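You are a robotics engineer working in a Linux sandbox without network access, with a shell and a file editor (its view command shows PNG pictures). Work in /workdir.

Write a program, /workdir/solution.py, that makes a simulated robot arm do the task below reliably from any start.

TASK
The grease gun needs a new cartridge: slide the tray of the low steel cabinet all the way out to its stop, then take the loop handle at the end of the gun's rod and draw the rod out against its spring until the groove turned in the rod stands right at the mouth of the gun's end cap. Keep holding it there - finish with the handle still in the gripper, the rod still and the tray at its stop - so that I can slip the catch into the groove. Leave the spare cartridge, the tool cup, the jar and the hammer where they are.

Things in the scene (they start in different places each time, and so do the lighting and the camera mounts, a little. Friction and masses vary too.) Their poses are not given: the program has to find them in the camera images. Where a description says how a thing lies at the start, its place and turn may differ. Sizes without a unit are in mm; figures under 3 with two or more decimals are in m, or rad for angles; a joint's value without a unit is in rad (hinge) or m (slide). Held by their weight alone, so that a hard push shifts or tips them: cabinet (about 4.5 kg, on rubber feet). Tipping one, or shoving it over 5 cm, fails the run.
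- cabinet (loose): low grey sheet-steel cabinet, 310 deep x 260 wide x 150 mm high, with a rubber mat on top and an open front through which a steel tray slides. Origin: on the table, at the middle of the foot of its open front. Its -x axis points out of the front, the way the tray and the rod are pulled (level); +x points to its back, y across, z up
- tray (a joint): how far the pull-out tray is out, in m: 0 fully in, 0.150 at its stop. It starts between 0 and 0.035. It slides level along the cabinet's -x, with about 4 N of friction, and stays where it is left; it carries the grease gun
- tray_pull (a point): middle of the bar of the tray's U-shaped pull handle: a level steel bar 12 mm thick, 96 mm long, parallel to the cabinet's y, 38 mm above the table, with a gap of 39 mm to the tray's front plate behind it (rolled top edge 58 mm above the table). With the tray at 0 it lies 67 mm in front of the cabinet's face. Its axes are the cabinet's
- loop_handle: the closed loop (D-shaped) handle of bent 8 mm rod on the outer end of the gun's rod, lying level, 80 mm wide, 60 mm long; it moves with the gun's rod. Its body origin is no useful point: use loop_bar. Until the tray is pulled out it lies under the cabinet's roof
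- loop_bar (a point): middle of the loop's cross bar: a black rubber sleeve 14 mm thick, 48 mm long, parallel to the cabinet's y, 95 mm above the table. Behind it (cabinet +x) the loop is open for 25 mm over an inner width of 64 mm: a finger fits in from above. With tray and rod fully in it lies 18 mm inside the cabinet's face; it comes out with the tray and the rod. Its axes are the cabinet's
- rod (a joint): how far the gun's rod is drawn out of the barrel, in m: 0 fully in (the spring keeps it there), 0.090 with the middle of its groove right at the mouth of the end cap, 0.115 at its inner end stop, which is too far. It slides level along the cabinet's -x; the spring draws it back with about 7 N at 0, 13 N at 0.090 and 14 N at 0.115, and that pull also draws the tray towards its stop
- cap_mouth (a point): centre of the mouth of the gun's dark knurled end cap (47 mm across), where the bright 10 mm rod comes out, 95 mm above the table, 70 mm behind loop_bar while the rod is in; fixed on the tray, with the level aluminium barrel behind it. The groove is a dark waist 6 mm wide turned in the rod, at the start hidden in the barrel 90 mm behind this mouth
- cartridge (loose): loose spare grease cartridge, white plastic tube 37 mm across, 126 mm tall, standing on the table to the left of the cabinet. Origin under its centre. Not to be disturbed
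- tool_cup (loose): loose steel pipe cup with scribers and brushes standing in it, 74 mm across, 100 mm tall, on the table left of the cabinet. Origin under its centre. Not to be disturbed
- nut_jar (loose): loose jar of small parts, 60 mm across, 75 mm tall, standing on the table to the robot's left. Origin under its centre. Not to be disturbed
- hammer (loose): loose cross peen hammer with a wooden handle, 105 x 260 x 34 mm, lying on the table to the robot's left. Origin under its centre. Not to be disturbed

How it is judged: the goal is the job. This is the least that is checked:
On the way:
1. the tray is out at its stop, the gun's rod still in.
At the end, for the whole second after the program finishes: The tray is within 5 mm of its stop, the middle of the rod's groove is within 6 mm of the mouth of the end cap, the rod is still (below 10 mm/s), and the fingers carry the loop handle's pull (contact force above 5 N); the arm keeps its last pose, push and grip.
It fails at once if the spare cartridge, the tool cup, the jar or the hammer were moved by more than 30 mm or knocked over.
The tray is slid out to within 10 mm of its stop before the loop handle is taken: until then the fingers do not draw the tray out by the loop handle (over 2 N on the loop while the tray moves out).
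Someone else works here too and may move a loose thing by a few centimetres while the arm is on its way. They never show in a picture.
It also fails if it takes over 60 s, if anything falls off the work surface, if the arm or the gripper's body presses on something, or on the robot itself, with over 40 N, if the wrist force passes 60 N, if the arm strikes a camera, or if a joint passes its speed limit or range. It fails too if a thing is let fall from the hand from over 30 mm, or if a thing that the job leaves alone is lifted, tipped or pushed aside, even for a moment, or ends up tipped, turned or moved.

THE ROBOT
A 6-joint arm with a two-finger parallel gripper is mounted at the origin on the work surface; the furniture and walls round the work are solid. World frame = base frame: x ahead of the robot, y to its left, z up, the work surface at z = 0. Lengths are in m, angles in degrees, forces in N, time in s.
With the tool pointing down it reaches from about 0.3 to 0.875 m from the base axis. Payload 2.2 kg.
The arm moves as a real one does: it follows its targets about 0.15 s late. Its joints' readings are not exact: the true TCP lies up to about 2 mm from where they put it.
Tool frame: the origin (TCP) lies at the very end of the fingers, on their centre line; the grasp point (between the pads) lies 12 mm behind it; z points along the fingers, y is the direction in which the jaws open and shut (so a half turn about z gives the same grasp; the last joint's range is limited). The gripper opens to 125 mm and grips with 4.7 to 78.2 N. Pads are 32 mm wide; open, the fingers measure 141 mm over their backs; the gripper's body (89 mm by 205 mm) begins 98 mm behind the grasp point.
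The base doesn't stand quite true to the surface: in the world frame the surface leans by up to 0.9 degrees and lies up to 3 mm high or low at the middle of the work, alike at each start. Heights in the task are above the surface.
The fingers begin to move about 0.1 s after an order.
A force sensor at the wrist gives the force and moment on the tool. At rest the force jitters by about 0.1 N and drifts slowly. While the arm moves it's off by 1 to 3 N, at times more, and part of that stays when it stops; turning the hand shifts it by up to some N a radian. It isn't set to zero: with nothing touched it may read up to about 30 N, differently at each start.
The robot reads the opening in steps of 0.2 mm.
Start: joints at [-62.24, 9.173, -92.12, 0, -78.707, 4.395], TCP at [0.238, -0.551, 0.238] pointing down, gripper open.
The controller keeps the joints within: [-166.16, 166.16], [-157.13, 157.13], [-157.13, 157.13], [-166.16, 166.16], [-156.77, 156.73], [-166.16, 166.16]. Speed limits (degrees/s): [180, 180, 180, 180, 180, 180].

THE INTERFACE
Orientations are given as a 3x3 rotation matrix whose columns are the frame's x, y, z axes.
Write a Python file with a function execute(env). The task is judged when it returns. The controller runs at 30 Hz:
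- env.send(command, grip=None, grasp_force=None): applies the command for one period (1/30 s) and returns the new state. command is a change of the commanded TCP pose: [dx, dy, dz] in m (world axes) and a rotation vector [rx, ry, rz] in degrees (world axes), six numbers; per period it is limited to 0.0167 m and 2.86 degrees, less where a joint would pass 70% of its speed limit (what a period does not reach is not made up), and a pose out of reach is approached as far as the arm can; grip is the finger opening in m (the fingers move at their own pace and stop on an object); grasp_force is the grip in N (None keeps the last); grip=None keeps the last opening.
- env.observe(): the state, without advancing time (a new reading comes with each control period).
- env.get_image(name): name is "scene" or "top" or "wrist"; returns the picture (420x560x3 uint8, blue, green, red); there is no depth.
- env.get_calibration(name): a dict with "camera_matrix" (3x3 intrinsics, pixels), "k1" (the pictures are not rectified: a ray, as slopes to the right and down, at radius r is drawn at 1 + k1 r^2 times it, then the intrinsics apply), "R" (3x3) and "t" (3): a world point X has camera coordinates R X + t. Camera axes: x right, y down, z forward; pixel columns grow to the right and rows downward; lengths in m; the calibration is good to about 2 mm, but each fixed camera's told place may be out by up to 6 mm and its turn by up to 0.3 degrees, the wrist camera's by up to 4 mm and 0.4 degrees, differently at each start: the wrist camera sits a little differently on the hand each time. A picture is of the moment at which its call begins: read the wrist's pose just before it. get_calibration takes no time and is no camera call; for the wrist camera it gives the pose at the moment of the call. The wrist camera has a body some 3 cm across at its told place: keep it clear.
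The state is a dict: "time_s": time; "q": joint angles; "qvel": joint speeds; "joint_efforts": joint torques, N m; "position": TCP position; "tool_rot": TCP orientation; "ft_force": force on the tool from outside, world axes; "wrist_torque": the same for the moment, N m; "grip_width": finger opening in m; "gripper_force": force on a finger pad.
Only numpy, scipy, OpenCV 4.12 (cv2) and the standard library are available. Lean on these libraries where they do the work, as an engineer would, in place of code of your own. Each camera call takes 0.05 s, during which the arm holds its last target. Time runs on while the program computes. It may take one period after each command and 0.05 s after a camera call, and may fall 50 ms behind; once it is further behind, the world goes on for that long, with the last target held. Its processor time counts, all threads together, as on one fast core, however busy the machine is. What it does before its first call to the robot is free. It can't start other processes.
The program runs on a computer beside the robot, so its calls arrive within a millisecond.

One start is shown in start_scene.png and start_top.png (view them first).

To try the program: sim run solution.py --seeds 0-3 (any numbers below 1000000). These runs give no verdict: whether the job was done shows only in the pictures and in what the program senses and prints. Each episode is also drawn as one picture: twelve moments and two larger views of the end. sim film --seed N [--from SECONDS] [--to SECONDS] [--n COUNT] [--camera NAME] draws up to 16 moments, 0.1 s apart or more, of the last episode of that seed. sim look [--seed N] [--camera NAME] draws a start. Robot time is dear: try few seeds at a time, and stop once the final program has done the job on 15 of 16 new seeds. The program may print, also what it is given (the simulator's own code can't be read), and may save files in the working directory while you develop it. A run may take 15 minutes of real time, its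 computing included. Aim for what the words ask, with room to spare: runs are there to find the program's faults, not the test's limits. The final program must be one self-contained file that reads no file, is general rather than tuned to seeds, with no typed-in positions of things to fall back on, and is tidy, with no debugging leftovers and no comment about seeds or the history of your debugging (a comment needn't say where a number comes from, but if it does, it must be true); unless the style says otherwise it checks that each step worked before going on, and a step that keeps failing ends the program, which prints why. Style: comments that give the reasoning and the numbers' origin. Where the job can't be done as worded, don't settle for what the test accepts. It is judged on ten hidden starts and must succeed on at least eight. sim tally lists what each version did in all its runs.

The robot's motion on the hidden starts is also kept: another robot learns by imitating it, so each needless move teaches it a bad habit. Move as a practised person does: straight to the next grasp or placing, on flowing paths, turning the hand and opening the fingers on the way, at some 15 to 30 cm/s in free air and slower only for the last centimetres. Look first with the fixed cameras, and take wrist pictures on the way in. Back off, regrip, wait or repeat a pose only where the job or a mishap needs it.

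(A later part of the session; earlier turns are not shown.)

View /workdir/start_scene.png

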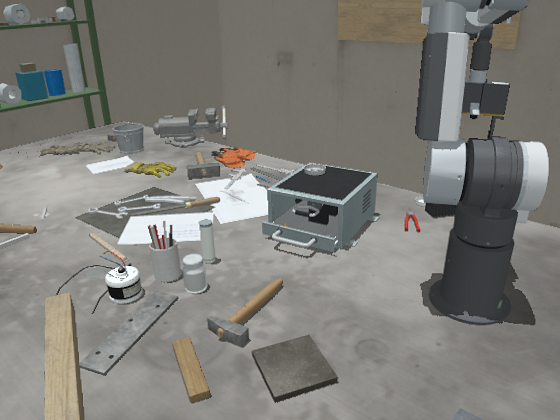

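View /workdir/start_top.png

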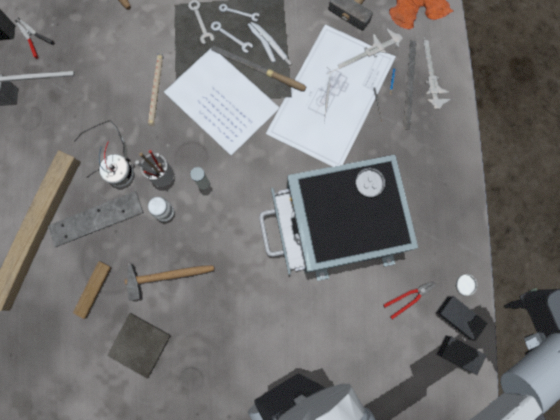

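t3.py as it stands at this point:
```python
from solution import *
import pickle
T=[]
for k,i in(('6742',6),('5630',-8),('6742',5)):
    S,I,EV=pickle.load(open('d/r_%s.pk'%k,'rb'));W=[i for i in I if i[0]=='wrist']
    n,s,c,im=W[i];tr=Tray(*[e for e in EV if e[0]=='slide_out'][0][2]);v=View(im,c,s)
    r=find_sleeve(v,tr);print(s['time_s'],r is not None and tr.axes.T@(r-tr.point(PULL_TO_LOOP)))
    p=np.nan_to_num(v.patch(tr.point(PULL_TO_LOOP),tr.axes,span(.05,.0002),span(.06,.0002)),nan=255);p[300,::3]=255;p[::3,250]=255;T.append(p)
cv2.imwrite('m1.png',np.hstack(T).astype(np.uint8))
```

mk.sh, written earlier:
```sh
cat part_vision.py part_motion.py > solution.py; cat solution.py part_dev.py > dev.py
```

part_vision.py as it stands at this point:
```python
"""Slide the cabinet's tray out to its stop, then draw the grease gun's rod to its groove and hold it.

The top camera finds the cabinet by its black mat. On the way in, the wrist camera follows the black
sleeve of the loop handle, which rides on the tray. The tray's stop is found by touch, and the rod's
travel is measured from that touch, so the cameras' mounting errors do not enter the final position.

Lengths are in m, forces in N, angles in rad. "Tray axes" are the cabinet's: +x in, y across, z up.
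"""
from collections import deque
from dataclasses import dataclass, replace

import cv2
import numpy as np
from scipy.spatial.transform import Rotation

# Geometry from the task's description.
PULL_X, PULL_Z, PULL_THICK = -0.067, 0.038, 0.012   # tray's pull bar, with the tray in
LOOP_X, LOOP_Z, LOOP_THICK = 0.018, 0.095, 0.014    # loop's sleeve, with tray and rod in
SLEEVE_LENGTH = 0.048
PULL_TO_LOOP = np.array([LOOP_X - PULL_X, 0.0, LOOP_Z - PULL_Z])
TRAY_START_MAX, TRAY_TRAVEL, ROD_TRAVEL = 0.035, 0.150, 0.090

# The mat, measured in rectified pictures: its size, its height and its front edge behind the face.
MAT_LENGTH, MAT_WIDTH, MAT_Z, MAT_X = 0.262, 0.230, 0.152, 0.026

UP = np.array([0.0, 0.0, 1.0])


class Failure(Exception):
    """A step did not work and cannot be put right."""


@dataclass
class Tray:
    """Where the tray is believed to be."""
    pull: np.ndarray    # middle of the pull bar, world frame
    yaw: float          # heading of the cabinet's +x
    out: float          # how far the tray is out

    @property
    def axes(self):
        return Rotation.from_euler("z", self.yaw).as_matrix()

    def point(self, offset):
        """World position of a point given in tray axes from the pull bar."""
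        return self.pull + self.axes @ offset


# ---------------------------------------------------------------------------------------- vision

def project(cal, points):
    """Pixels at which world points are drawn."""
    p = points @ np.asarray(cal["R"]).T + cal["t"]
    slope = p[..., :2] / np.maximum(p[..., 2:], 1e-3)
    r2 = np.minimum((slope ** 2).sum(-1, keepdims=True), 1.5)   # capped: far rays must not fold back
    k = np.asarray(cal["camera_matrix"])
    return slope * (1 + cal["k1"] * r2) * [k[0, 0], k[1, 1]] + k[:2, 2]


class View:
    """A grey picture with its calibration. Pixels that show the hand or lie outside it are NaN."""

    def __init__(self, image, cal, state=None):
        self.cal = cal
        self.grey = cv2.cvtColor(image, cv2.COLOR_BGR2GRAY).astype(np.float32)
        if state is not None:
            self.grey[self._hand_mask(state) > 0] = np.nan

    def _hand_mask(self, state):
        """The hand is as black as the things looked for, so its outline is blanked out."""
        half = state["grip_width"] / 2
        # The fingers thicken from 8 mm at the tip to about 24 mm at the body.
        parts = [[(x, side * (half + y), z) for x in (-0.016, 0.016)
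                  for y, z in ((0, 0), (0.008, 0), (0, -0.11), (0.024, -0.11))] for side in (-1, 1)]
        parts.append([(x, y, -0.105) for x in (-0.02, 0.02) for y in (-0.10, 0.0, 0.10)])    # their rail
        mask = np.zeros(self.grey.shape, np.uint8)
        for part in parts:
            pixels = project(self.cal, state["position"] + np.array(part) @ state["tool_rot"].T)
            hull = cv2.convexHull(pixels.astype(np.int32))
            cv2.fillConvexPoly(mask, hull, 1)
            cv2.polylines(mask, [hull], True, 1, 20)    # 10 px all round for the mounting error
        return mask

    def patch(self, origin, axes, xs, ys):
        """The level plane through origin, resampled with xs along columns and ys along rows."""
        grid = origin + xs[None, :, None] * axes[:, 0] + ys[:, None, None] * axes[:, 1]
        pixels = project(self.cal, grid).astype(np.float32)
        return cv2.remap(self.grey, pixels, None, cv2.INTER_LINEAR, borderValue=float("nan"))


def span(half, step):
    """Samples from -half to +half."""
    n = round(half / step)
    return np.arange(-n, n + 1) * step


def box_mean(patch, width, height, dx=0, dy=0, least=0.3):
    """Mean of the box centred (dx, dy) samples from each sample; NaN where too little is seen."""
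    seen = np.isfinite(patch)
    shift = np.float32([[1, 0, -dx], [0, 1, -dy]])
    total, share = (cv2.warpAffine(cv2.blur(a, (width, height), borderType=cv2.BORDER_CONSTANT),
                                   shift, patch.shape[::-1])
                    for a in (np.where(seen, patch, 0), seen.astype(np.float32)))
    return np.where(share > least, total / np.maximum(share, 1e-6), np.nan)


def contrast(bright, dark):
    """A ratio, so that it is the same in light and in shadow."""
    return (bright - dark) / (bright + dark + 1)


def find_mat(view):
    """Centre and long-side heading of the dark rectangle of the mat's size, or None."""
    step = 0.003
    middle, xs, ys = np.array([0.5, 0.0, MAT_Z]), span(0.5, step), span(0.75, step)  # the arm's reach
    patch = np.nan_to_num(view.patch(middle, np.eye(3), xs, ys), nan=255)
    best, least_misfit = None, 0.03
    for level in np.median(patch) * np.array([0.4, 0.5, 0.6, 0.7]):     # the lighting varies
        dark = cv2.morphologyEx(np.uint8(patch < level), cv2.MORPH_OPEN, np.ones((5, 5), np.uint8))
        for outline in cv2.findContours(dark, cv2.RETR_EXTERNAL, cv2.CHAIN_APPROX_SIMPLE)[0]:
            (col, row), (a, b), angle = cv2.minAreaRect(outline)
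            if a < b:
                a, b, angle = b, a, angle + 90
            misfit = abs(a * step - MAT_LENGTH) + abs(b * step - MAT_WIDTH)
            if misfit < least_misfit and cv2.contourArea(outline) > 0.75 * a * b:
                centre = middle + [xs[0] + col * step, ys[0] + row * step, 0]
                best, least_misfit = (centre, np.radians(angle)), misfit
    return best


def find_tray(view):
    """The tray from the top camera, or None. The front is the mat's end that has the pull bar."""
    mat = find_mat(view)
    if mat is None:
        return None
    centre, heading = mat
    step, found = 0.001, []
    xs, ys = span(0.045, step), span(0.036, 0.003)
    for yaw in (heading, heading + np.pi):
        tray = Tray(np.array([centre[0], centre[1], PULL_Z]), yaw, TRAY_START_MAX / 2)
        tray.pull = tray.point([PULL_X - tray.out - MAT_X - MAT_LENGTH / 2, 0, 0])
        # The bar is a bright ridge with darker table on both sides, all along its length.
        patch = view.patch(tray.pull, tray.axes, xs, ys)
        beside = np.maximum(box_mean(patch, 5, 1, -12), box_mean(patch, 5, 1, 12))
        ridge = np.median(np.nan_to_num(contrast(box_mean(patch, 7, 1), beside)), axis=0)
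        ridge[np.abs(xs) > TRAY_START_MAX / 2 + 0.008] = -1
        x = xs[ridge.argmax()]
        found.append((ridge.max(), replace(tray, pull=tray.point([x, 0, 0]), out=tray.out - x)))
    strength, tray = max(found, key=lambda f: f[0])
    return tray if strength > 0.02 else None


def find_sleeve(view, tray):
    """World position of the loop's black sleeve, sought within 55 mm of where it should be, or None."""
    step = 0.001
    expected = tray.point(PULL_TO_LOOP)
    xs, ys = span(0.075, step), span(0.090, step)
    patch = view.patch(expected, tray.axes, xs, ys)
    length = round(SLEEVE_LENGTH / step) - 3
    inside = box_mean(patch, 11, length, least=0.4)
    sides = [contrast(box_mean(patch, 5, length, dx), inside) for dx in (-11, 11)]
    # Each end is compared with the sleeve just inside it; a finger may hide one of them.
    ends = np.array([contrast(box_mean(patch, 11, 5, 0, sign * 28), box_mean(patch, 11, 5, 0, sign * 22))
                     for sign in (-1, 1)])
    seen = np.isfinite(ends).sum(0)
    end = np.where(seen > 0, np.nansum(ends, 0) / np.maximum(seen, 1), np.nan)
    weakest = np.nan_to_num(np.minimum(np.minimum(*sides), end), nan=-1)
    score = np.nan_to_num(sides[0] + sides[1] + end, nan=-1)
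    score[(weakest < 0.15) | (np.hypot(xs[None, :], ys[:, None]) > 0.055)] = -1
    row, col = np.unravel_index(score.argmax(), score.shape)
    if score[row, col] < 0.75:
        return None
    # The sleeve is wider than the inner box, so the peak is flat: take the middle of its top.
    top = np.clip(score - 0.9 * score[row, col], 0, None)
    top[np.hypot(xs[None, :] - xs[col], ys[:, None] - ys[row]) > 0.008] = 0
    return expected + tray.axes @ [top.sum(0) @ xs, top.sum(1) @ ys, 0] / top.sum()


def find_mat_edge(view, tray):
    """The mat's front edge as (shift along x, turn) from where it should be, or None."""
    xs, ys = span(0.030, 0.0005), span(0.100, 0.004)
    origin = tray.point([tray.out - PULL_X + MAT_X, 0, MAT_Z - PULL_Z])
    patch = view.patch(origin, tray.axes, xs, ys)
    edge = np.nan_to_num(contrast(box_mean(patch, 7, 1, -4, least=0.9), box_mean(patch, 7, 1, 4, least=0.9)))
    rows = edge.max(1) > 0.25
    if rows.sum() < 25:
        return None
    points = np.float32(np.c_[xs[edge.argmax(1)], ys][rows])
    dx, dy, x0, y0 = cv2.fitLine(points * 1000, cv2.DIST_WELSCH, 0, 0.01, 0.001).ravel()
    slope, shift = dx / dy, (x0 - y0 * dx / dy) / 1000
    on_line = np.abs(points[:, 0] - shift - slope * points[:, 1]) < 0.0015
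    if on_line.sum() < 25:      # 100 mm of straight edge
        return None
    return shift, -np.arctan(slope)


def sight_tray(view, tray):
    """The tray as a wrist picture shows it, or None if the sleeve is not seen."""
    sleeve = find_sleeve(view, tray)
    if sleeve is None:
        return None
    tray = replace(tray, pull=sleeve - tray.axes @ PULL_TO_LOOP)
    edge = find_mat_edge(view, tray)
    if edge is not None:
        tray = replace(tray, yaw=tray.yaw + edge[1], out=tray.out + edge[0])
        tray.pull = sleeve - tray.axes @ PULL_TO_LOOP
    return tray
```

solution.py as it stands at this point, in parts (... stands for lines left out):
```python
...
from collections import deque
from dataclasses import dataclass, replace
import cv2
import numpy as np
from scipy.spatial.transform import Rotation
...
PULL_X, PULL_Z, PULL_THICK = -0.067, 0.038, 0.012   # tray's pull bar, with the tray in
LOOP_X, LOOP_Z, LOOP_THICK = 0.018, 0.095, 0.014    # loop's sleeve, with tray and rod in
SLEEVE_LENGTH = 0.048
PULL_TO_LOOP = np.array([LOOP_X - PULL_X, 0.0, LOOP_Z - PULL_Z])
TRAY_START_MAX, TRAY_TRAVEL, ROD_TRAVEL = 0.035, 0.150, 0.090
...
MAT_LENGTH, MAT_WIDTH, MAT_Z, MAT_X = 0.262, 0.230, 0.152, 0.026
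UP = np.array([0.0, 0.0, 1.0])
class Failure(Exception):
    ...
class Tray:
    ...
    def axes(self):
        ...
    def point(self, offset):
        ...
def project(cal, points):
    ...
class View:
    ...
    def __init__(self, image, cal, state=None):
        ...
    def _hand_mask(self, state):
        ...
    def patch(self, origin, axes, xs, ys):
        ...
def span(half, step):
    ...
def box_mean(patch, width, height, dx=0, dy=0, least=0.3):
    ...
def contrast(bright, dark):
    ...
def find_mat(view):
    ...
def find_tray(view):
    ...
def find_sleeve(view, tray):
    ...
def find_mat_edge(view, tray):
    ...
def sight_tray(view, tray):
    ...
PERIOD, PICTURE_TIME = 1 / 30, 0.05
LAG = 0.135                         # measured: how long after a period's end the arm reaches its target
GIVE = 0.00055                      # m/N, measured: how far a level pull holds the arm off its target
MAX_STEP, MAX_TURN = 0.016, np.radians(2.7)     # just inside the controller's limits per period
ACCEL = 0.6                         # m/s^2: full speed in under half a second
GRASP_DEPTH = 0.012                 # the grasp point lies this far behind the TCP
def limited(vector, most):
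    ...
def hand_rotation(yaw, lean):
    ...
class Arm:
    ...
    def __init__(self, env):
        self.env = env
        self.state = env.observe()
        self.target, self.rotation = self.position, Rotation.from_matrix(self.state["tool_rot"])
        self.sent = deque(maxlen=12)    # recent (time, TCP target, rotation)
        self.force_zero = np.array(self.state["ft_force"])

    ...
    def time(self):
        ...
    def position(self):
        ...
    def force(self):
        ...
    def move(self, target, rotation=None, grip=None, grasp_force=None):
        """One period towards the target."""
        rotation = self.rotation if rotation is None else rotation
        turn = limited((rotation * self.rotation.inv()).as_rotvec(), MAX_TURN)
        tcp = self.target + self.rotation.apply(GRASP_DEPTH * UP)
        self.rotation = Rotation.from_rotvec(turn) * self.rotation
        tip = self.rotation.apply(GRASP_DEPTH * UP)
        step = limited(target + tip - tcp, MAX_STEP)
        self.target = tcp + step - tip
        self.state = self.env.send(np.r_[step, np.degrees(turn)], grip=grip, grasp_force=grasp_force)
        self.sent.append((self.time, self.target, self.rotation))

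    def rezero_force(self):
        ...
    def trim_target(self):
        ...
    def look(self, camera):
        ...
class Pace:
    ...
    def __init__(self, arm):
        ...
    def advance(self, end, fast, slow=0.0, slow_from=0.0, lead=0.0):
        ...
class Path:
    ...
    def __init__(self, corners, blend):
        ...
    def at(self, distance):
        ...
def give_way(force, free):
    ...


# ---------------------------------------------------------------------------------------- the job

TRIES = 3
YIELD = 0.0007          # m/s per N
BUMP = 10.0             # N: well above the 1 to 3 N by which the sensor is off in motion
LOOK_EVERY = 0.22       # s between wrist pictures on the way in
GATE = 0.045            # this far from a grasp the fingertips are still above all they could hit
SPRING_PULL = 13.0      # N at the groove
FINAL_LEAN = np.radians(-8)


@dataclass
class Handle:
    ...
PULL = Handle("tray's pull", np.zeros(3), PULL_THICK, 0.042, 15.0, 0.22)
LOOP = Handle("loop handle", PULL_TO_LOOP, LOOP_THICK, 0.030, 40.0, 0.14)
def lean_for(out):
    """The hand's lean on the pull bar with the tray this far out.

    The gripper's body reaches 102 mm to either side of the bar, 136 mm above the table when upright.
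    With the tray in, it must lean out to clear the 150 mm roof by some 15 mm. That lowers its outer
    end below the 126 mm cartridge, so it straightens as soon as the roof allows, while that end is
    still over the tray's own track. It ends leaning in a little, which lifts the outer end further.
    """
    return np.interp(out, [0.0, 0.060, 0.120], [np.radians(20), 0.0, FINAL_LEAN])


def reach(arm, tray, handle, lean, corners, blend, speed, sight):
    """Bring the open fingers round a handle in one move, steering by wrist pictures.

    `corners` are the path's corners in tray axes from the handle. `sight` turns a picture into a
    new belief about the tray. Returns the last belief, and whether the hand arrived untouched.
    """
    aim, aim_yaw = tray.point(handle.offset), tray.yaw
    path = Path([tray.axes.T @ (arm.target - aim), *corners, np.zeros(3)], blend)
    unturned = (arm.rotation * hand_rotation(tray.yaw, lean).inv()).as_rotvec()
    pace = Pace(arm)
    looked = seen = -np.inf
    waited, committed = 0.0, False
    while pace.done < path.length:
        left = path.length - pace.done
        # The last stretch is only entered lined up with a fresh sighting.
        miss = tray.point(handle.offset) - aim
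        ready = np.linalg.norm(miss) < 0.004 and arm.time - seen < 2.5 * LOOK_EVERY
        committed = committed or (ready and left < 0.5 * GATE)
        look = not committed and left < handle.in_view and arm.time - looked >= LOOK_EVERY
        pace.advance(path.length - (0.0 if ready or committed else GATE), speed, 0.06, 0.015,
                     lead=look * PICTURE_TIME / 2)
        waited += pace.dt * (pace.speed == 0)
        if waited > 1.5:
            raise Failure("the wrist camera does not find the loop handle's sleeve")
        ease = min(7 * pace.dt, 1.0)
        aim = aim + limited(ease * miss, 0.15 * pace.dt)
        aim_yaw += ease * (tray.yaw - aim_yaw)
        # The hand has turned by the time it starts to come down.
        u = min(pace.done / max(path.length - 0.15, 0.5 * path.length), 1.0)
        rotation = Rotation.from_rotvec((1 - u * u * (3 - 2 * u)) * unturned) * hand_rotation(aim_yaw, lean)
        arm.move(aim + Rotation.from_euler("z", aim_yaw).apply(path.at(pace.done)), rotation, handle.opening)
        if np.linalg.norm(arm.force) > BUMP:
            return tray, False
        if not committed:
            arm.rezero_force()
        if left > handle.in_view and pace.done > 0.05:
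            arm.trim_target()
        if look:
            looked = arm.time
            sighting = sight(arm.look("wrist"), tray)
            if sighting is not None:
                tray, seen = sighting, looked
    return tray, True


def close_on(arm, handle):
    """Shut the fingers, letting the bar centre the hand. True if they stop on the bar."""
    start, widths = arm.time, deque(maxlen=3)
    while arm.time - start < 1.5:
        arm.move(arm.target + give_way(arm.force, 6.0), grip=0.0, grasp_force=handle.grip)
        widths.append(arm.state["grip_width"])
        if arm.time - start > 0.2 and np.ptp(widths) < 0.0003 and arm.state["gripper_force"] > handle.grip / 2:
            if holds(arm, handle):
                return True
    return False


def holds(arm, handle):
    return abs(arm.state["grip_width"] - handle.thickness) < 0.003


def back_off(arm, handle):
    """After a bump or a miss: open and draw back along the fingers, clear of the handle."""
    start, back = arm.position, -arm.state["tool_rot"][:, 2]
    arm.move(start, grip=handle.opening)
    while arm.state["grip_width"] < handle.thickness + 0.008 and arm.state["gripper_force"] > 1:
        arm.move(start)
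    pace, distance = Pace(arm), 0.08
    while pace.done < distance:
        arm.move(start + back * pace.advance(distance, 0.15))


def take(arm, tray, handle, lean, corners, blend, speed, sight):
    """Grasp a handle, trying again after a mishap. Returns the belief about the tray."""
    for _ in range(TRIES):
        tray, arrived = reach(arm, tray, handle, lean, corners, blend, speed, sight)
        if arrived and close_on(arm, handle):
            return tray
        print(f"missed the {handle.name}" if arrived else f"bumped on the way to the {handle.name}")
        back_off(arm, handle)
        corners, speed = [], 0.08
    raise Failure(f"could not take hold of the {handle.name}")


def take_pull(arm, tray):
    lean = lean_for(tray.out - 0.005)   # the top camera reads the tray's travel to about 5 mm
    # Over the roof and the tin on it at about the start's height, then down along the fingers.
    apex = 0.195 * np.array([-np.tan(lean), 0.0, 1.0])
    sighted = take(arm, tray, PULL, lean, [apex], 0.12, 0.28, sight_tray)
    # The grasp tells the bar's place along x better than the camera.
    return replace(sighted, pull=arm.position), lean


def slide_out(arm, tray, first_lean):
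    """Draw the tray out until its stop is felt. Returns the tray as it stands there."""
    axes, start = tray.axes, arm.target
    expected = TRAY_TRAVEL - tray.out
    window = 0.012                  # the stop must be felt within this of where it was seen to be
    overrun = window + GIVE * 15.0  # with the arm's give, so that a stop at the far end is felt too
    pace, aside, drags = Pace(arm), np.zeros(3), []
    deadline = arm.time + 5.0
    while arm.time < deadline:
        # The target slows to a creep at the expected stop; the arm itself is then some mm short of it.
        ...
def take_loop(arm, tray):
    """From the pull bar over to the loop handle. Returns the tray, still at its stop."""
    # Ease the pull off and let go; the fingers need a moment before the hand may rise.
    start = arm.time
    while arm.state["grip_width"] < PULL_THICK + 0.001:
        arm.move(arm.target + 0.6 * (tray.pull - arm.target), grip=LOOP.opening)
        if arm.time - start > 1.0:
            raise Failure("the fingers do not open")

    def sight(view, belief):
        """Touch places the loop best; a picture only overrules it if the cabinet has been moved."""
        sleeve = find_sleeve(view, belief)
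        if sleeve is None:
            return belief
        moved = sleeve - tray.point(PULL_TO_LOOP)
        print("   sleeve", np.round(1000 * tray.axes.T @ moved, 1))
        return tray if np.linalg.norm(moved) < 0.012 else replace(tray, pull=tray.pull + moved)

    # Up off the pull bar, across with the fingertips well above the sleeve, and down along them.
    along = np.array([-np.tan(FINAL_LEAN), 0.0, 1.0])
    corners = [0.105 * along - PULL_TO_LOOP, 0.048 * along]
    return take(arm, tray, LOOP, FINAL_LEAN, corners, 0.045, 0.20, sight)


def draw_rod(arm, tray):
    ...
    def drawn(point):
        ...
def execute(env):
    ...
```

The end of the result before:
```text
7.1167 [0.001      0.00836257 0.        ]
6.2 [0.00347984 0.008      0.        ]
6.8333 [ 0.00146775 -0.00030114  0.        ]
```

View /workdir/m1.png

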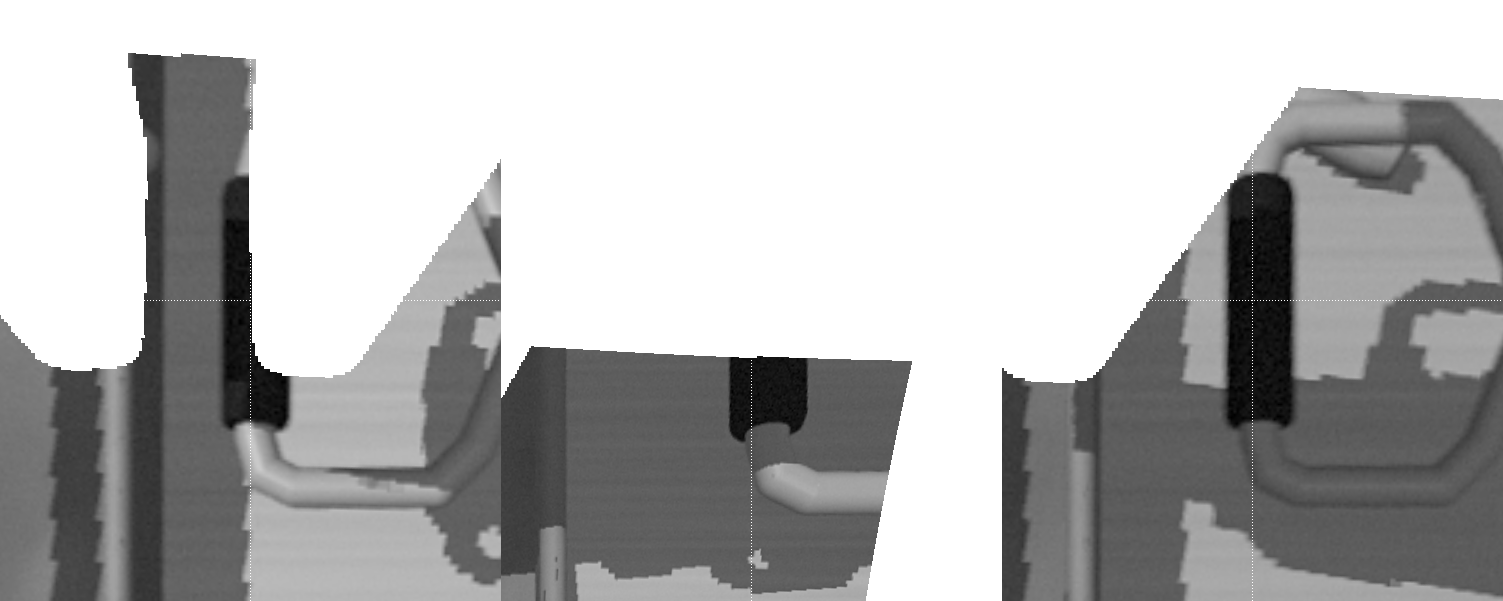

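```bash
cd /workdir; python3 - <<'E'
s=open('part_vision.py').read()
def rep(a,b):
    global s
    assert s.count(a)==1,a
    s=s.replace(a,b)
rep("def box_mean(patch, width, height, dx=0, dy=0, least=0.3)","def box_mean(patch, width, height, dx=0, dy=0, least=0.2)")
rep("box_mean(patch, 11, length, least=0.4)","box_mean(patch, 11, length, least=0.3)")
rep("""    weakest = np.nan_to_num(np.minimum(np.minimum(*sides), end), nan=-1)
    score = np.nan_to_num(sides[0] + sides[1] + end, nan=-1)
    score[(weakest < 0.15) | (np.hypot(xs[None, :], ys[:, None]) > 0.055)] = -1
    row, col = np.unravel_index(score.argmax(), score.shape)
    if score[row, col] < 0.75:
        return None
""","""    total = sides[0] + sides[1] + end
    likely = (np.minimum(np.minimum(*sides), end) > 0.15) & (np.hypot(xs[None, :], ys[:, None]) < 0.055)
    score = np.where(likely, total, -1)
    row, col = np.unravel_index(score.argmax(), score.shape)
    # A peak at the border of what is seen may be only the foot of a hidden one.
    if score[row, col] < 0.75 or np.isnan(total[row - 2:row + 3, col - 2:col + 3]).any():
        return None
""")
open('part_vision.py','w').write(s)
s=open('part_motion.py').read()
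rep('''    # Ease the pull off and let go; the fingers need a moment before the hand may rise.
    start = arm.time
    while arm.state["grip_width"] < PULL_THICK + 0.001:
        arm.move(arm.target + 0.6 * (tray.pull - arm.target), grip=LOOP.opening)
''','''    # The pull is eased off just before the fingers open, or the stretched arm would spring outward.
    start = arm.time
    while arm.state["grip_width"] < PULL_THICK + 0.001:
        arm.move(tray.pull, grip=LOOP.opening if arm.time - start > 1.5 * PERIOD else None)
''')
rep('''            raise Failure("the wrist camera does not find the loop handle's sleeve")''','''            return tray, "the wrist camera does not find the loop's sleeve"''')
rep("            return tray, False\n",'            return tray, "the hand bumped into something"\n')
rep("    return tray, True\n","    return tray, None\n")
rep("Returns the last belief, and whether the hand arrived untouched.","Returns the last belief, and what went wrong (None if nothing did).")
rep('''        tray, arrived = reach(arm, tray, handle, lean, corners, blend, speed, sight)
        if arrived and close_on(arm, handle):
            return tray
        print(f"missed the {handle.name}" if arrived else f"bumped on the way to the {handle.name}")
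''','''        tray, mishap = reach(arm, tray, handle, lean, corners, blend, speed, sight)
        if mishap is None and close_on(arm, handle):
            return tray
        print(f"{handle.name}: {mishap or 'the fingers did not close on it'}")
''')
rep("LOOK_EVERY = 0.22 ","LOOK_EVERY = 0.2  ")
open('part_motion.py','w').write(s)
E
sed -i 's/^VERIFY=.*/VERIFY=0/' part_dev.py; sh mk.sh; python3 t3.py; sim run dev.py --seeds 19;  sim run dev.py --seeds 3-4; sim run dev.py --seeds 20
```

```text
7.1167 False
6.2 False
6.8333 [ 0.00146775 -0.00030114  0.        ]
seed 19: ran (11.58 s)
  peaks (forces smoothed over 0.04 s; joint_speed as a share of its limit): {'wrist_N': 14.57, 'joint_speed': 0.32}
  printed:
    reach 4.18 [0.621  0.0832 0.038 ] 5.41 out 0.0001 tgt-pos [ 1.9 -2.  -5.3] F [-0.1 -0.2 -0.3] w 0.042
    take_pull 4.52 [0.623  0.0825 0.0393] 5.41 out 0.0001 tgt-pos [-0.9 -1.9 -1.3] F [ 1.9 -1.2  2.4] w 0.0116
    slide_out 5.88 [0.6069 0.2281 0.039 ] 5.41 out 0.15 tgt-pos [-9.3  0.4  1.2] F [12.3 -2.4 -0.1] w 0.0116
       sleeve [-1.9 -3.6  0. ]
       sleeve [-0.8 -1.6  0. ]
    reach 7.63 [0.6069 0.2281 0.039 ] 5.41 out 0.15 tgt-pos [-1.2 -1.4 -5.1] F [ 0.3  0.3 -0.8] w 0.0299
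    take_loop 7.9 [0.6069 0.2281 0.039 ] 5.41 out 0.15 tgt-pos [ 0.1 -1.3 -0.7] F [ 0.  -0.9 -0.3] w 0.0134
    holding the rod 89.8 mm out against 13.2 N
    end 9.1333
    after 1s 89.9 [13.5 -0.2  0.5]
    key 6209
seed 19 drawn, picture: /workdir/pics/film_7_19.png
1 run
seed 3: ran (11.25 s)
  peaks (forces smoothed over 0.04 s; joint_speed as a share of its limit): {'wrist_N': 14.42, 'joint_speed': 0.27}; upsets: ['cabinet was moved 25 mm at 1.9 s']
  printed:
    reach 3.85 [0.6124 0.0316 0.038 ] 4.75 out 0.0336 tgt-pos [ 0.9 -2.3 -6. ] F [ 0.5 -0.2  0.1] w 0.042
    take_pull 4.18 [0.6145 0.0322 0.0384] 4.75 out 0.0336 tgt-pos [ 0.4 -2.1 -0.4] F [-4.7 -0.8 -0.9] w 0.0116
    slide_out 5.55 [0.6047 0.149  0.0382] 4.75 out 0.15 tgt-pos [-10.   -1.8   0.7] F [13.   3.3 -2.7] w 0.0116
       sleeve [ 0.4 -2.2  0. ]
       sleeve [-0.  -1.1  0. ]
    reach 7.3 [0.6047 0.149  0.0382] 4.75 out 0.15 tgt-pos [-1.5 -1.3 -4.8] F [ 0.3 -0.  -0.6] w 0.0299
    take_loop 7.57 [0.6047 0.149  0.0382] 4.75 out 0.15 tgt-pos [ 0.2 -1.1 -0.4] F [-1.1 -1.   0.8] w 0.0134
    holding the rod 89.7 mm out against 13.0 N
    end 8.8
    after 1s 89.8 [13.3  1.3  0.6]
    key 6123
seed 4: ran (11.65 s)
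  peaks (forces smoothed over 0.04 s; joint_speed as a share of its limit): {'wrist_N': 14.32, 'joint_speed': 0.28}
  printed:
    reach 4.15 [0.6842 0.0715 0.038 ] 5.79 out 0.0299 tgt-pos [ 0.6 -2.2 -5.4] F [ 1.3 -1.  -0.4] w 0.042
    take_pull 4.48 [0.6865 0.0716 0.0391] 5.79 out 0.0299 tgt-pos [-0.1 -2.3 -1.1] F [-0.4 -0.9  0.3] w 0.0116
    slide_out 5.75 [0.6745 0.1884 0.0389] 5.79 out 0.15 tgt-pos [-10.4  -2.1   0.2] F [13.6  1.4 -1.1] w 0.0116
       sleeve [-1.9 -1.8  0. ]
       sleeve [-1.2 -1.2  0. ]
    reach 7.5 [0.6745 0.1884 0.0389] 5.79 out 0.15 tgt-pos [-1.4 -1.4 -5. ] F [ 0.2 -0.6 -0.2] w 0.0299
    take_loop 7.77 [0.6745 0.1884 0.0389] 5.79 out 0.15 tgt-pos [ 0.1 -1.1 -0.6] F [-0.3 -1.   0.5] w 0.0134
    holding the rod 89.2 mm out against 13.2 N
    end 9.2
    after 1s 89.7 [13.3  1.1  0.3]
    key 6842
seed 3 drawn, picture: /workdir/pics/film_9_3.png
seed 4 drawn, picture: /workdir/pics/film_9_4.png
2 run
seed 20: ran (19.23 s)
  peaks (forces smoothed over 0.04 s; joint_speed as a share of its limit): {'wrist_N': 14.96, 'joint_speed': 0.29}; upsets: ['cabinet was moved 26 mm at 1.7 s']
  printed:
    reach 3.25 [ 0.5226 -0.1259  0.038 ] 35.24 out 0.0207 tgt-pos [ 0.7 -0.8 -4. ] F [ 1.  -0.6  0.1] w 0.042
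    take_pull 3.58 [ 0.5231 -0.1259  0.0365] 35.24 out 0.0207 tgt-pos [-0.3 -0.3  1.5] F [ 2.4  0.3 -3.3] w 0.0116
    slide_out 5.08 [ 0.4464 -0.016   0.0368] 35.24 out 0.15 tgt-pos [-8.4 -1.1  0.7] F [13.2  0.8 -7.6] w 0.0118
       sleeve [1.1 0.1 0. ]
       sleeve [0.2 0.3 0. ]
       sleeve [-40.1  36.4   0. ]
    reach 7.33 [0.4529 0.0378 0.0368] 35.24 out 0.15 tgt-pos [-1.9  0.2 -4.4] F [-0.2  0.4 -0.9] w 0.0299
    loop handle: the fingers did not close on it
    reach 10.88 [0.4529 0.0378 0.0368] 35.24 out 0.15 tgt-pos [-1.7 -0.3 -4.5] F [ 0.1  0.2 -0.1] w 0.0299
    loop handle: the fingers did not close on it
    reach 14.42 [0.4529 0.0378 0.0368] 35.24 out 0.15 tgt-pos [-1.5 -0.2 -3.4] F [-0.1  0.4  0. ] w 0.0299
    loop handle: the fingers did not close on it
    stopped: could not take hold of the loop handle
    end 16.7833
    after 1s -12.6 [-0.1 -0.  -0.3]
    key 5226
seed 20 drawn, picture: /workdir/pics/film_10_20.png
1 run
```

```bash
cd /workdir; python3 - <<'E'
from solution import *
import pickle
S,I,EV=pickle.load(open('d/r_5226.pk','rb'));W=[i for i in I if i[0]=='wrist' and i[1]['time_s']>5][:6]
tr=Tray(*[e for e in EV if e[0]=='slide_out'][0][2]);T=[]
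for n,s,c,im in W:
    v=View(im,c,s);r=find_sleeve(v,tr);im=im.copy();im[np.isnan(v.grey),0]=150
    if r is not None: cv2.circle(im,tuple(project(c,r).astype(int)),3,(0,0,255),-1)
    T.append(im)
cv2.imwrite('m1.png',np.vstack([np.hstack(T[:3]),np.hstack(T[3:])]))
E
```

View /workdir/m1.png

View /workdir/pics/film_7_19.png

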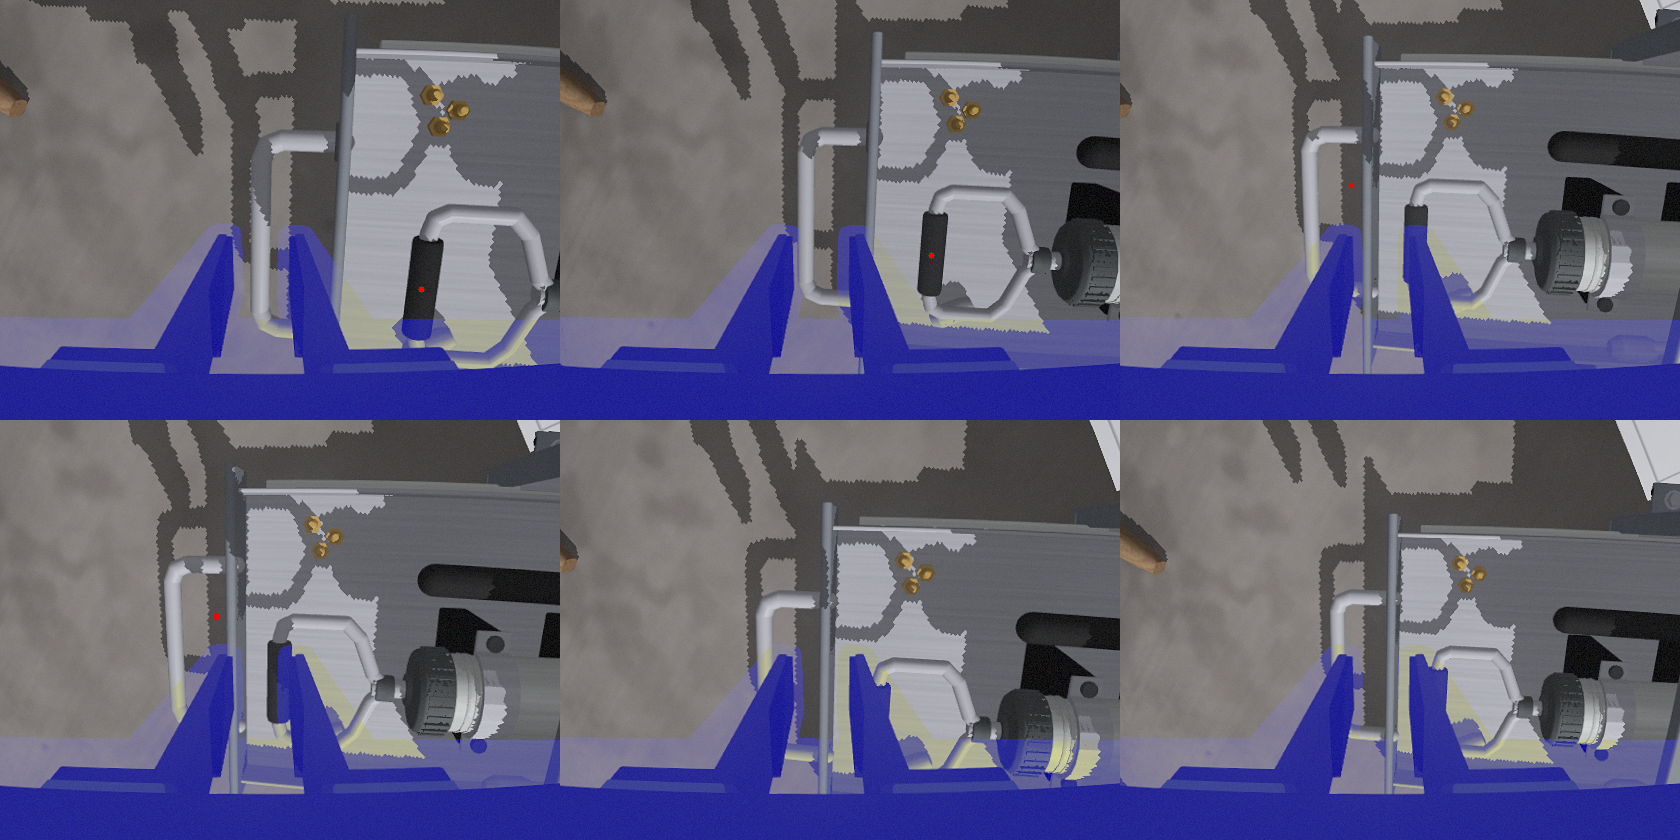

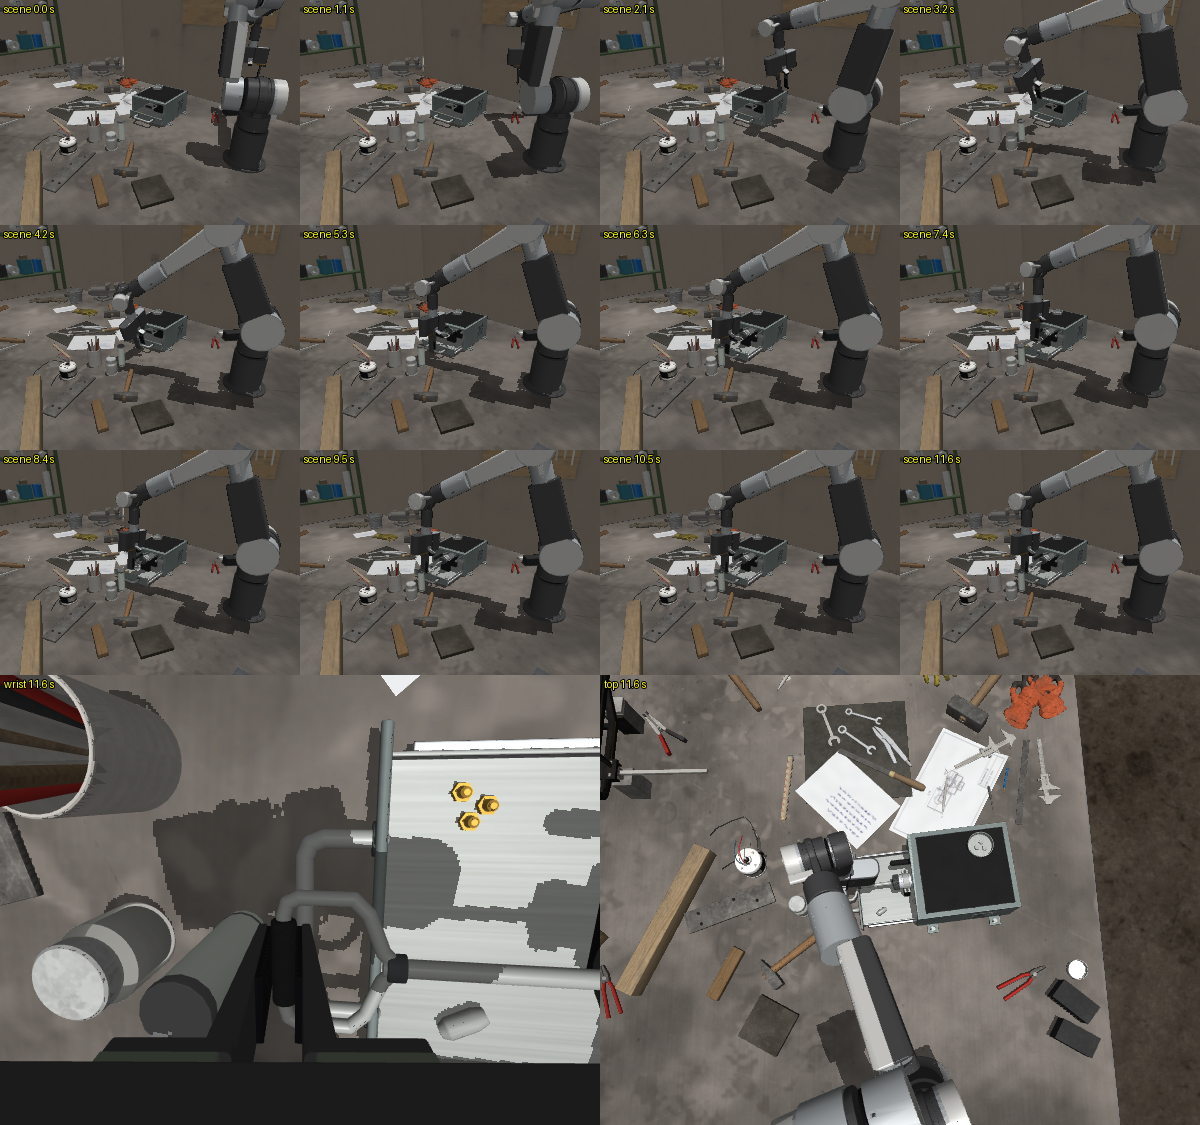

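```bash
cd /workdir; python3 - <<'E'
from solution import *
import pickle,glob
S,I,EV=pickle.load(open('d/r_6209.pk','rb'));W=[i for i in I if i[0]=='wrist'][-4:]
tr=Tray(*[e for e in EV if e[0]=='slide_out'][0][2]);T=[]
for n,s,c,im in W:
    v=View(im,c);p=np.nan_to_num(v.patch(tr.point([-.04,0,.126+.003-tr.pull[2]]),tr.axes,span(.07,.00033),-span(.08,.00033)),nan=255)
    p[242,::3]=255
    for x in range(-100,30,10): p[::6 if x else 2,int(212+(x+40)*3.03)]=255
    T.append(p)
cv2.imwrite('m1.png',np.hstack(T).astype(np.uint8))
# stats
np.set_printoptions(precision=2,suppress=True,linewidth=200)
def feats(view,tray):
    step=.001;expected = tray.point(PULL_TO_LOOP);xs, ys = span(0.095, step), span(0.110, step)
    patch = view.patch(expected, tray.axes, xs, ys);length=45
    inside = box_mean(patch, 11, length, least=0.3)
    sides = [contrast(box_mean(patch, 5, length, dx), inside) for dx in (-11, 11)]
    ends = np.array([contrast(box_mean(patch, 11, 5, 0, sign * 28), box_mean(patch, 11, 5, 0, sign * 22)) for sign in (-1, 1)])
    seen = np.isfinite(ends).sum(0);end = np.where(seen > 0, np.nansum(ends, 0) / np.maximum(seen, 1), np.nan)
    tot=sides[0]+sides[1]+end;w=np.minimum(np.minimum(*sides),end);d=np.hypot(xs[None],ys[:,None]);o=[]
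    for m in (d<.012,(d>.016)&(d<.075)):
        sc=np.where(m&(w>.1),tot,-1);r,c=np.unravel_index(sc.argmax(),sc.shape)
        o.append(None if sc[r,c]<0 else np.array([xs[c]*1e3,ys[r]*1e3,tot[r,c],w[r,c],inside[r,c]/np.nanmedian(view.grey)]))
    return o
for f in sorted(glob.glob('d/r_*.pk')):
    S,I,EV=pickle.load(open(f,'rb'));print(f)
    a=Tray(*EV[0][2]);e=[e for e in EV if e[0]=='slide_out'][0];b=Tray(*e[2])
    for n,s,c,im in I:
        if n=='wrist' and s['time_s']<e[1]+1.6: print(' %.2f'%s['time_s'],*feats(View(im,c,s),a if s['time_s']<e[1] else b),sep='   ')
E
```

View /workdir/m1.png

```text
d/r_5226.pk
 1.95   [-4.    3.    1.35  0.44  0.36]   None
 2.20   [-2.    2.    1.47  0.48  0.33]   None
 2.45   [-1.    1.    1.62  0.53  0.27]   None
 2.70   [0.   0.   1.64 0.54 0.27]   [39.   24.    1.31  0.25  0.41]
 5.82   [0.   0.   1.92 0.63 0.31]   [-52.    39.     0.75   0.13   0.63]
 6.07   [-1.    0.    1.66  0.53  0.4 ]   [-49.    37.     0.81   0.16   0.65]
 6.32   None   [-41.    37.     0.85   0.21   0.68]
 6.57   None   [-37.    39.     0.78   0.18   0.69]
d/r_5630.pk
 2.12   None   [-72.   -20.     0.72   0.15   0.98]
 2.37   [-7.    3.    1.2   0.25  0.55]   None
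 2.62   [-3.    2.    1.66  0.55  0.24]   [ 15.   -47.     0.46   0.1    0.7 ]
 2.87   [-1.    1.    1.64  0.51  0.23]   None
 3.12   [0.   0.   1.55 0.46 0.23]   [33.   25.    0.45  0.13  0.61]
 6.20   [3.   3.   1.52 0.31 0.2 ]   [ 2.   34.    0.55  0.13  0.66]
 6.32   [3.   3.   1.55 0.32 0.19]   [ 2.   34.    0.55  0.13  0.66]
 6.57   [4.   0.   1.91 0.62 0.17]   [-48.    29.     0.61   0.14   0.56]
 6.82   [1.   1.   1.91 0.63 0.17]   [-63.    39.     0.76   0.13   0.64]
 7.07   [1.   1.   1.92 0.63 0.17]   [ 1.   21.    0.75  0.14  0.46]
 7.32   [3.   3.   1.56 0.43 0.21]   [-51.    38.     0.82   0.21   0.7 ]
d/r_6123.pk
 2.58   [-2.    2.    1.33  0.4   0.51]   None
 2.83   [-1.    1.    1.79  0.52  0.29]   [-53.    -9.     0.58   0.11   0.82]
 3.08   [0.   0.   1.13 0.31 0.37]   [-32.    30.     0.62   0.11   0.81]
 3.33   [1.   0.   1.14 0.31 0.5 ]   [-38.    29.     0.54   0.12   1.18]
 6.28   [-1.   -2.    2.01  0.56  0.19]   [ -2.   -17.     1.39   0.11   0.27]
 6.53   [ 1.   -1.    1.95  0.55  0.2 ]   [  3.   -24.     0.67   0.18   0.67]
 6.78   None   None
d/r_6209.pk
 2.92   [-3.    4.    1.22  0.29  0.41]   [-61.    30.     0.71   0.18   0.71]
 3.17   [-2.    3.    1.5   0.4   0.26]   [-68.    -6.     0.64   0.13   0.63]
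 3.42   [-1.    1.    1.66  0.48  0.23]   None
 3.67   [0.   0.   1.65 0.52 0.24]   [29.   27.    1.16  0.25  0.37]
 6.62   [-2.   -3.    2.14  0.62  0.2 ]   [ -4.   -16.     1.41   0.11   0.31]
 6.87   [-1.   -2.    1.85  0.53  0.29]   [ -2.   -20.     0.98   0.11   0.58]
 7.12   None   None
d/r_6742.pk
 2.65   [ -6.   -10.     0.97   0.14   0.34]   [ -8.   -15.     1.8    0.58   0.21]
 2.93   None   [ -7.   -16.     1.94   0.62   0.16]
 3.22   [0.   1.   1.98 0.63 0.16]   [40.   20.    0.91  0.29  0.42]
 3.50   [0.   0.   1.97 0.63 0.16]   [38.   24.    1.54  0.33  0.27]
 6.55   [ 0.   -1.    2.23  0.66  0.13]   [-56.    38.     0.69   0.11   0.59]
 6.83   [1.   0.   2.23 0.64 0.15]   [ 0.   24.    0.86  0.1   0.45]
 7.12   [1.   3.   1.71 0.34 0.19]   [-36.    37.     0.72   0.16   0.62]
d/r_6842.pk
 2.88   [0.   1.   1.18 0.37 0.43]   None
 3.13   [-1.    1.    1.28  0.33  0.45]   [-56.    33.     0.7    0.12   0.69]
 3.38   [0.   0.   1.2  0.37 0.41]   [-61.    37.     0.82   0.15   0.56]
 3.63   [0.   0.   1.29 0.39 0.38]   [-63.    38.     0.97   0.28   0.55]
 6.48   [-3.   -2.    1.66  0.51  0.27]   [57.   15.    0.51  0.11  0.68]
 6.73   [ 0.   -1.    1.54  0.48  0.27]   [74.    6.    0.84  0.17  0.35]
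 6.98   None   [-54.    35.     0.73   0.14   0.72]
```

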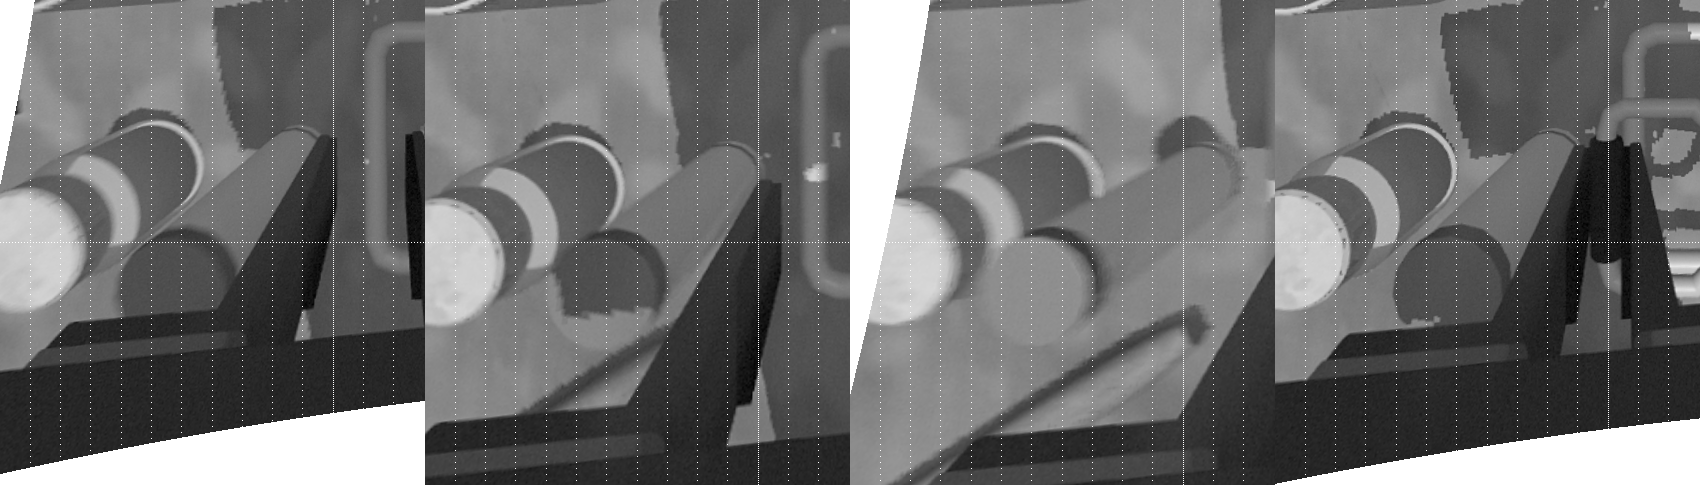

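```bash
cd /workdir; python3 - <<'E'
s=open('part_vision.py').read()
def rep(a,b):
    global s
    assert s.count(a)==1,a
    s=s.replace(a,b)
a=s.index("    total = sides[0]");b=s.index("def find_mat_edge")
s=s[:a]+'''    # Shadows and the gun's black bracket are weak on some side, so the weakest side counts extra.
    # In wrist pictures the sleeve scores 0.65 to 1.4 and strips of shadow up to 0.6.
    score = (sides[0] + sides[1] + end) / 3 + np.minimum(np.minimum(*sides), end)
    distance = np.hypot(xs[None, :], ys[:, None])
    if np.isnan(score[distance < 0.003]).any():
        return None     # its place is hidden, so anything found elsewhere would be a guess
    ranked = np.where((score > 0.6) & (distance < 0.055), score + 0.15 * (distance < 0.012), 0)
    row, col = np.unravel_index(ranked.argmax(), ranked.shape)
    # A peak at the border of what is seen may be only the foot of a hidden one.
    if ranked[row, col] == 0 or np.isnan(score[row - 2:row + 3, col - 2:col + 3]).any():
        return None
    # The sleeve is wider than the inner box, so the peak is flat: take the middle of its top.
    near = np.hypot(xs[None, :] - xs[col], ys[:, None] - ys[row]) < 0.008
    top = np.where(near & (score > 0.9 * score[row, col]), score - 0.9 * score[row, col], 0)
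    return expected + tray.axes @ [top.sum(0) @ xs, top.sum(1) @ ys, 0] / top.sum()


'''+s[b:]
open('part_vision.py','w').write(s)
s=open('part_motion.py').read()
rep("[0.0, 0.060, 0.120]","[0.005, 0.065, 0.125]")
rep("    lean = lean_for(tray.out - 0.005)   # the top camera reads the tray's travel to about 5 mm\n","    lean = lean_for(tray.out)\n")
rep("by some 15 mm","by 10 mm or more")
rep("pace.done > 0.05","pace.done > 0.10")
rep('''        # The hand has turned by the time it starts to come down.
        u = min(pace.done / max(path.length - 0.15, 0.5 * path.length), 1.0)
        rotation = Rotation.from_rotvec((1 - u * u * (3 - 2 * u)) * unturned) * hand_rotation(aim_yaw, lean)
        arm.move(aim + Rotation.from_euler("z", aim_yaw).apply(path.at(pace.done)), rotation, handle.opening)
''','''        # The hand has turned and set its opening by the time it starts to come down.
        u = min(pace.done / max(path.length - 0.15, 0.5 * path.length), 1.0)
        to_go = 1 - u * u * (3 - 2 * u)
        arm.move(aim + Rotation.from_euler("z", aim_yaw).apply(path.at(pace.done)),
                 Rotation.from_rotvec(to_go * unturned) * hand_rotation(aim_yaw, lean),
                 handle.opening + to_go * unopened)
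''')
rep("    pace = Pace(arm)\n    looked","    unopened = arm.grip - handle.opening\n    pace = Pace(arm)\n    looked")
rep("        self.sent = deque(maxlen=12)    # recent (time, TCP target, rotation)\n","        self.grip = self.state[\"grip_width\"]\n        self.sent = deque(maxlen=12)    # recent (time, target, rotation)\n")
rep("        self.state = self.env.send(","        self.grip = self.grip if grip is None else grip\n        self.state = self.env.send(")
rep("grip=LOOP.opening if arm.time - start > 1.5 * PERIOD else None","grip=PULL_THICK + 0.010 if arm.time - start > 1.5 * PERIOD else None")
rep("or the stretched arm would spring outward.\n","or the stretched arm would spring outward.\n    # They open only a little, as the cartridge may stand right beside the outer one.\n")
a=s.index("def close_on");b=s.index("def take_pull")
s=s[:a]+'''def holds(arm, handle):
    return abs(arm.state["grip_width"] - handle.thickness) < 0.003


def close_on(arm, handle):
    """Shut the fingers, letting the bar centre the hand. True if they stop on the bar."""
    start, widths = arm.time, deque(maxlen=3)
    while arm.time - start < 1.0 and arm.state["grip_width"] > handle.thickness / 2:
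        arm.move(arm.target + give_way(arm.force, 6.0), grip=0.0, grasp_force=handle.grip)
        widths.append(arm.state["grip_width"])
        if holds(arm, handle) and np.ptp(widths) < 0.0003 and arm.state["gripper_force"] > handle.grip / 2:
            return True
    return False


def back_off(arm, handle):
    """After a mishap: open and draw back along the fingers, clear of the handle."""
    start, back = arm.position, -arm.state["tool_rot"][:, 2]
    for _ in range(8 if arm.grip < handle.opening else 0):      # the fingers let go first
        arm.move(start, grip=handle.opening)
    pace, distance = Pace(arm), 0.08
    while pace.done < distance:
        arm.move(start + back * pace.advance(distance, 0.15))


def take(arm, tray, handle, lean, corners, blend, speed, sight):
    """Grasp a handle, trying again after a mishap. Returns the belief about the tray."""
    for _ in range(TRIES):
        tray, mishap = reach(arm, tray, handle, lean, corners, blend, speed, sight)
        if mishap is None and close_on(arm, handle):
            return tray
        print(f"{handle.name}: {mishap or 'the fingers did not close on it'}")
        back_off(arm, handle)
        # Try again from above: by way of the last corner, unless the hand is already below that.
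        distance = np.linalg.norm(arm.target - tray.point(handle.offset))
        corners = [c for c in corners[-1:] if np.linalg.norm(c) < distance]
        speed = 0.12
    raise Failure(f"could not take hold of the {handle.name}")


'''+s[b:]
open('part_motion.py','w').write(s)
E
sh mk.sh; cat > t4.py <<'E'
from solution import *
import pickle,glob,sys
np.set_printoptions(precision=0,suppress=True,linewidth=250)
rng=np.random.default_rng(0);bad=none=n_=0
for f in sorted(glob.glob('d/r_*.pk')):
    S,I,EV=pickle.load(open(f,'rb'))
    a=Tray(*EV[0][2]);e=[e for e in EV if e[0]=='slide_out'][0];b=Tray(*e[2]);o=[]
    for n,s,c,im in I:
        if n=='wrist' and s['time_s']<e[1]+1.4:
            t=a if s['time_s']<e[1] else b;v=View(im,c,s);r=find_sleeve(v,t)
            o.append(None if r is None else (1e3*t.axes.T@(r-t.point(PULL_TO_LOOP)))[:2])
            for k in range(20):
                an=rng.uniform(0,7);t2=replace(t,pull=t.pull+rng.uniform(.015,.042)*np.array([np.cos(an),np.sin(an),0]),yaw=t.yaw+rng.uniform(-.06,.06))
                r2=find_sleeve(v,t2);n_+=1
                if r2 is None:none+=1
                elif np.linalg.norm(r2-(t.point(PULL_TO_LOOP) if r is None else r))>.009:bad+=1;print('  bad',f,s['time_s'],1e3*t.axes.T@(r2-t.point(PULL_TO_LOOP)),1e3*t.axes.T@(t2.pull-t.pull))
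    print(f,*o)
print(n_,none,bad)
E
python3 t4.py
```

```text
d/r_5226.pk [-3.  3.] [-2.  2.] [-1.  1.] [-0. -0.] [1. 0.] [0. 0.] None
d/r_5630.pk None [-7.  3.] [-3.  2.] [-1.  1.] [-1.  0.] None None [ 3. -0.] [2. 1.] [2. 1.] None
d/r_6123.pk [-2.  2.] [-1.  1.] [-0.  1.] [ 1. -0.] [ 1. -2.] [-0. -1.] None
d/r_6209.pk [-3.  4.] [-2.  3.] [-1.  1.] [ 0. -0.] [-2. -3.] [-1. -2.] None
d/r_6742.pk [ -8. -15.] [ -7. -16.] [-0.  1.] [ 0. -0.] [ 1. -2.] [ 1. -0.] None
d/r_6842.pk [0. 1.] [0. 1.] [0. 0.] [-0.  0.] [-2. -2.] [-1. -1.] None
920 256 0
```

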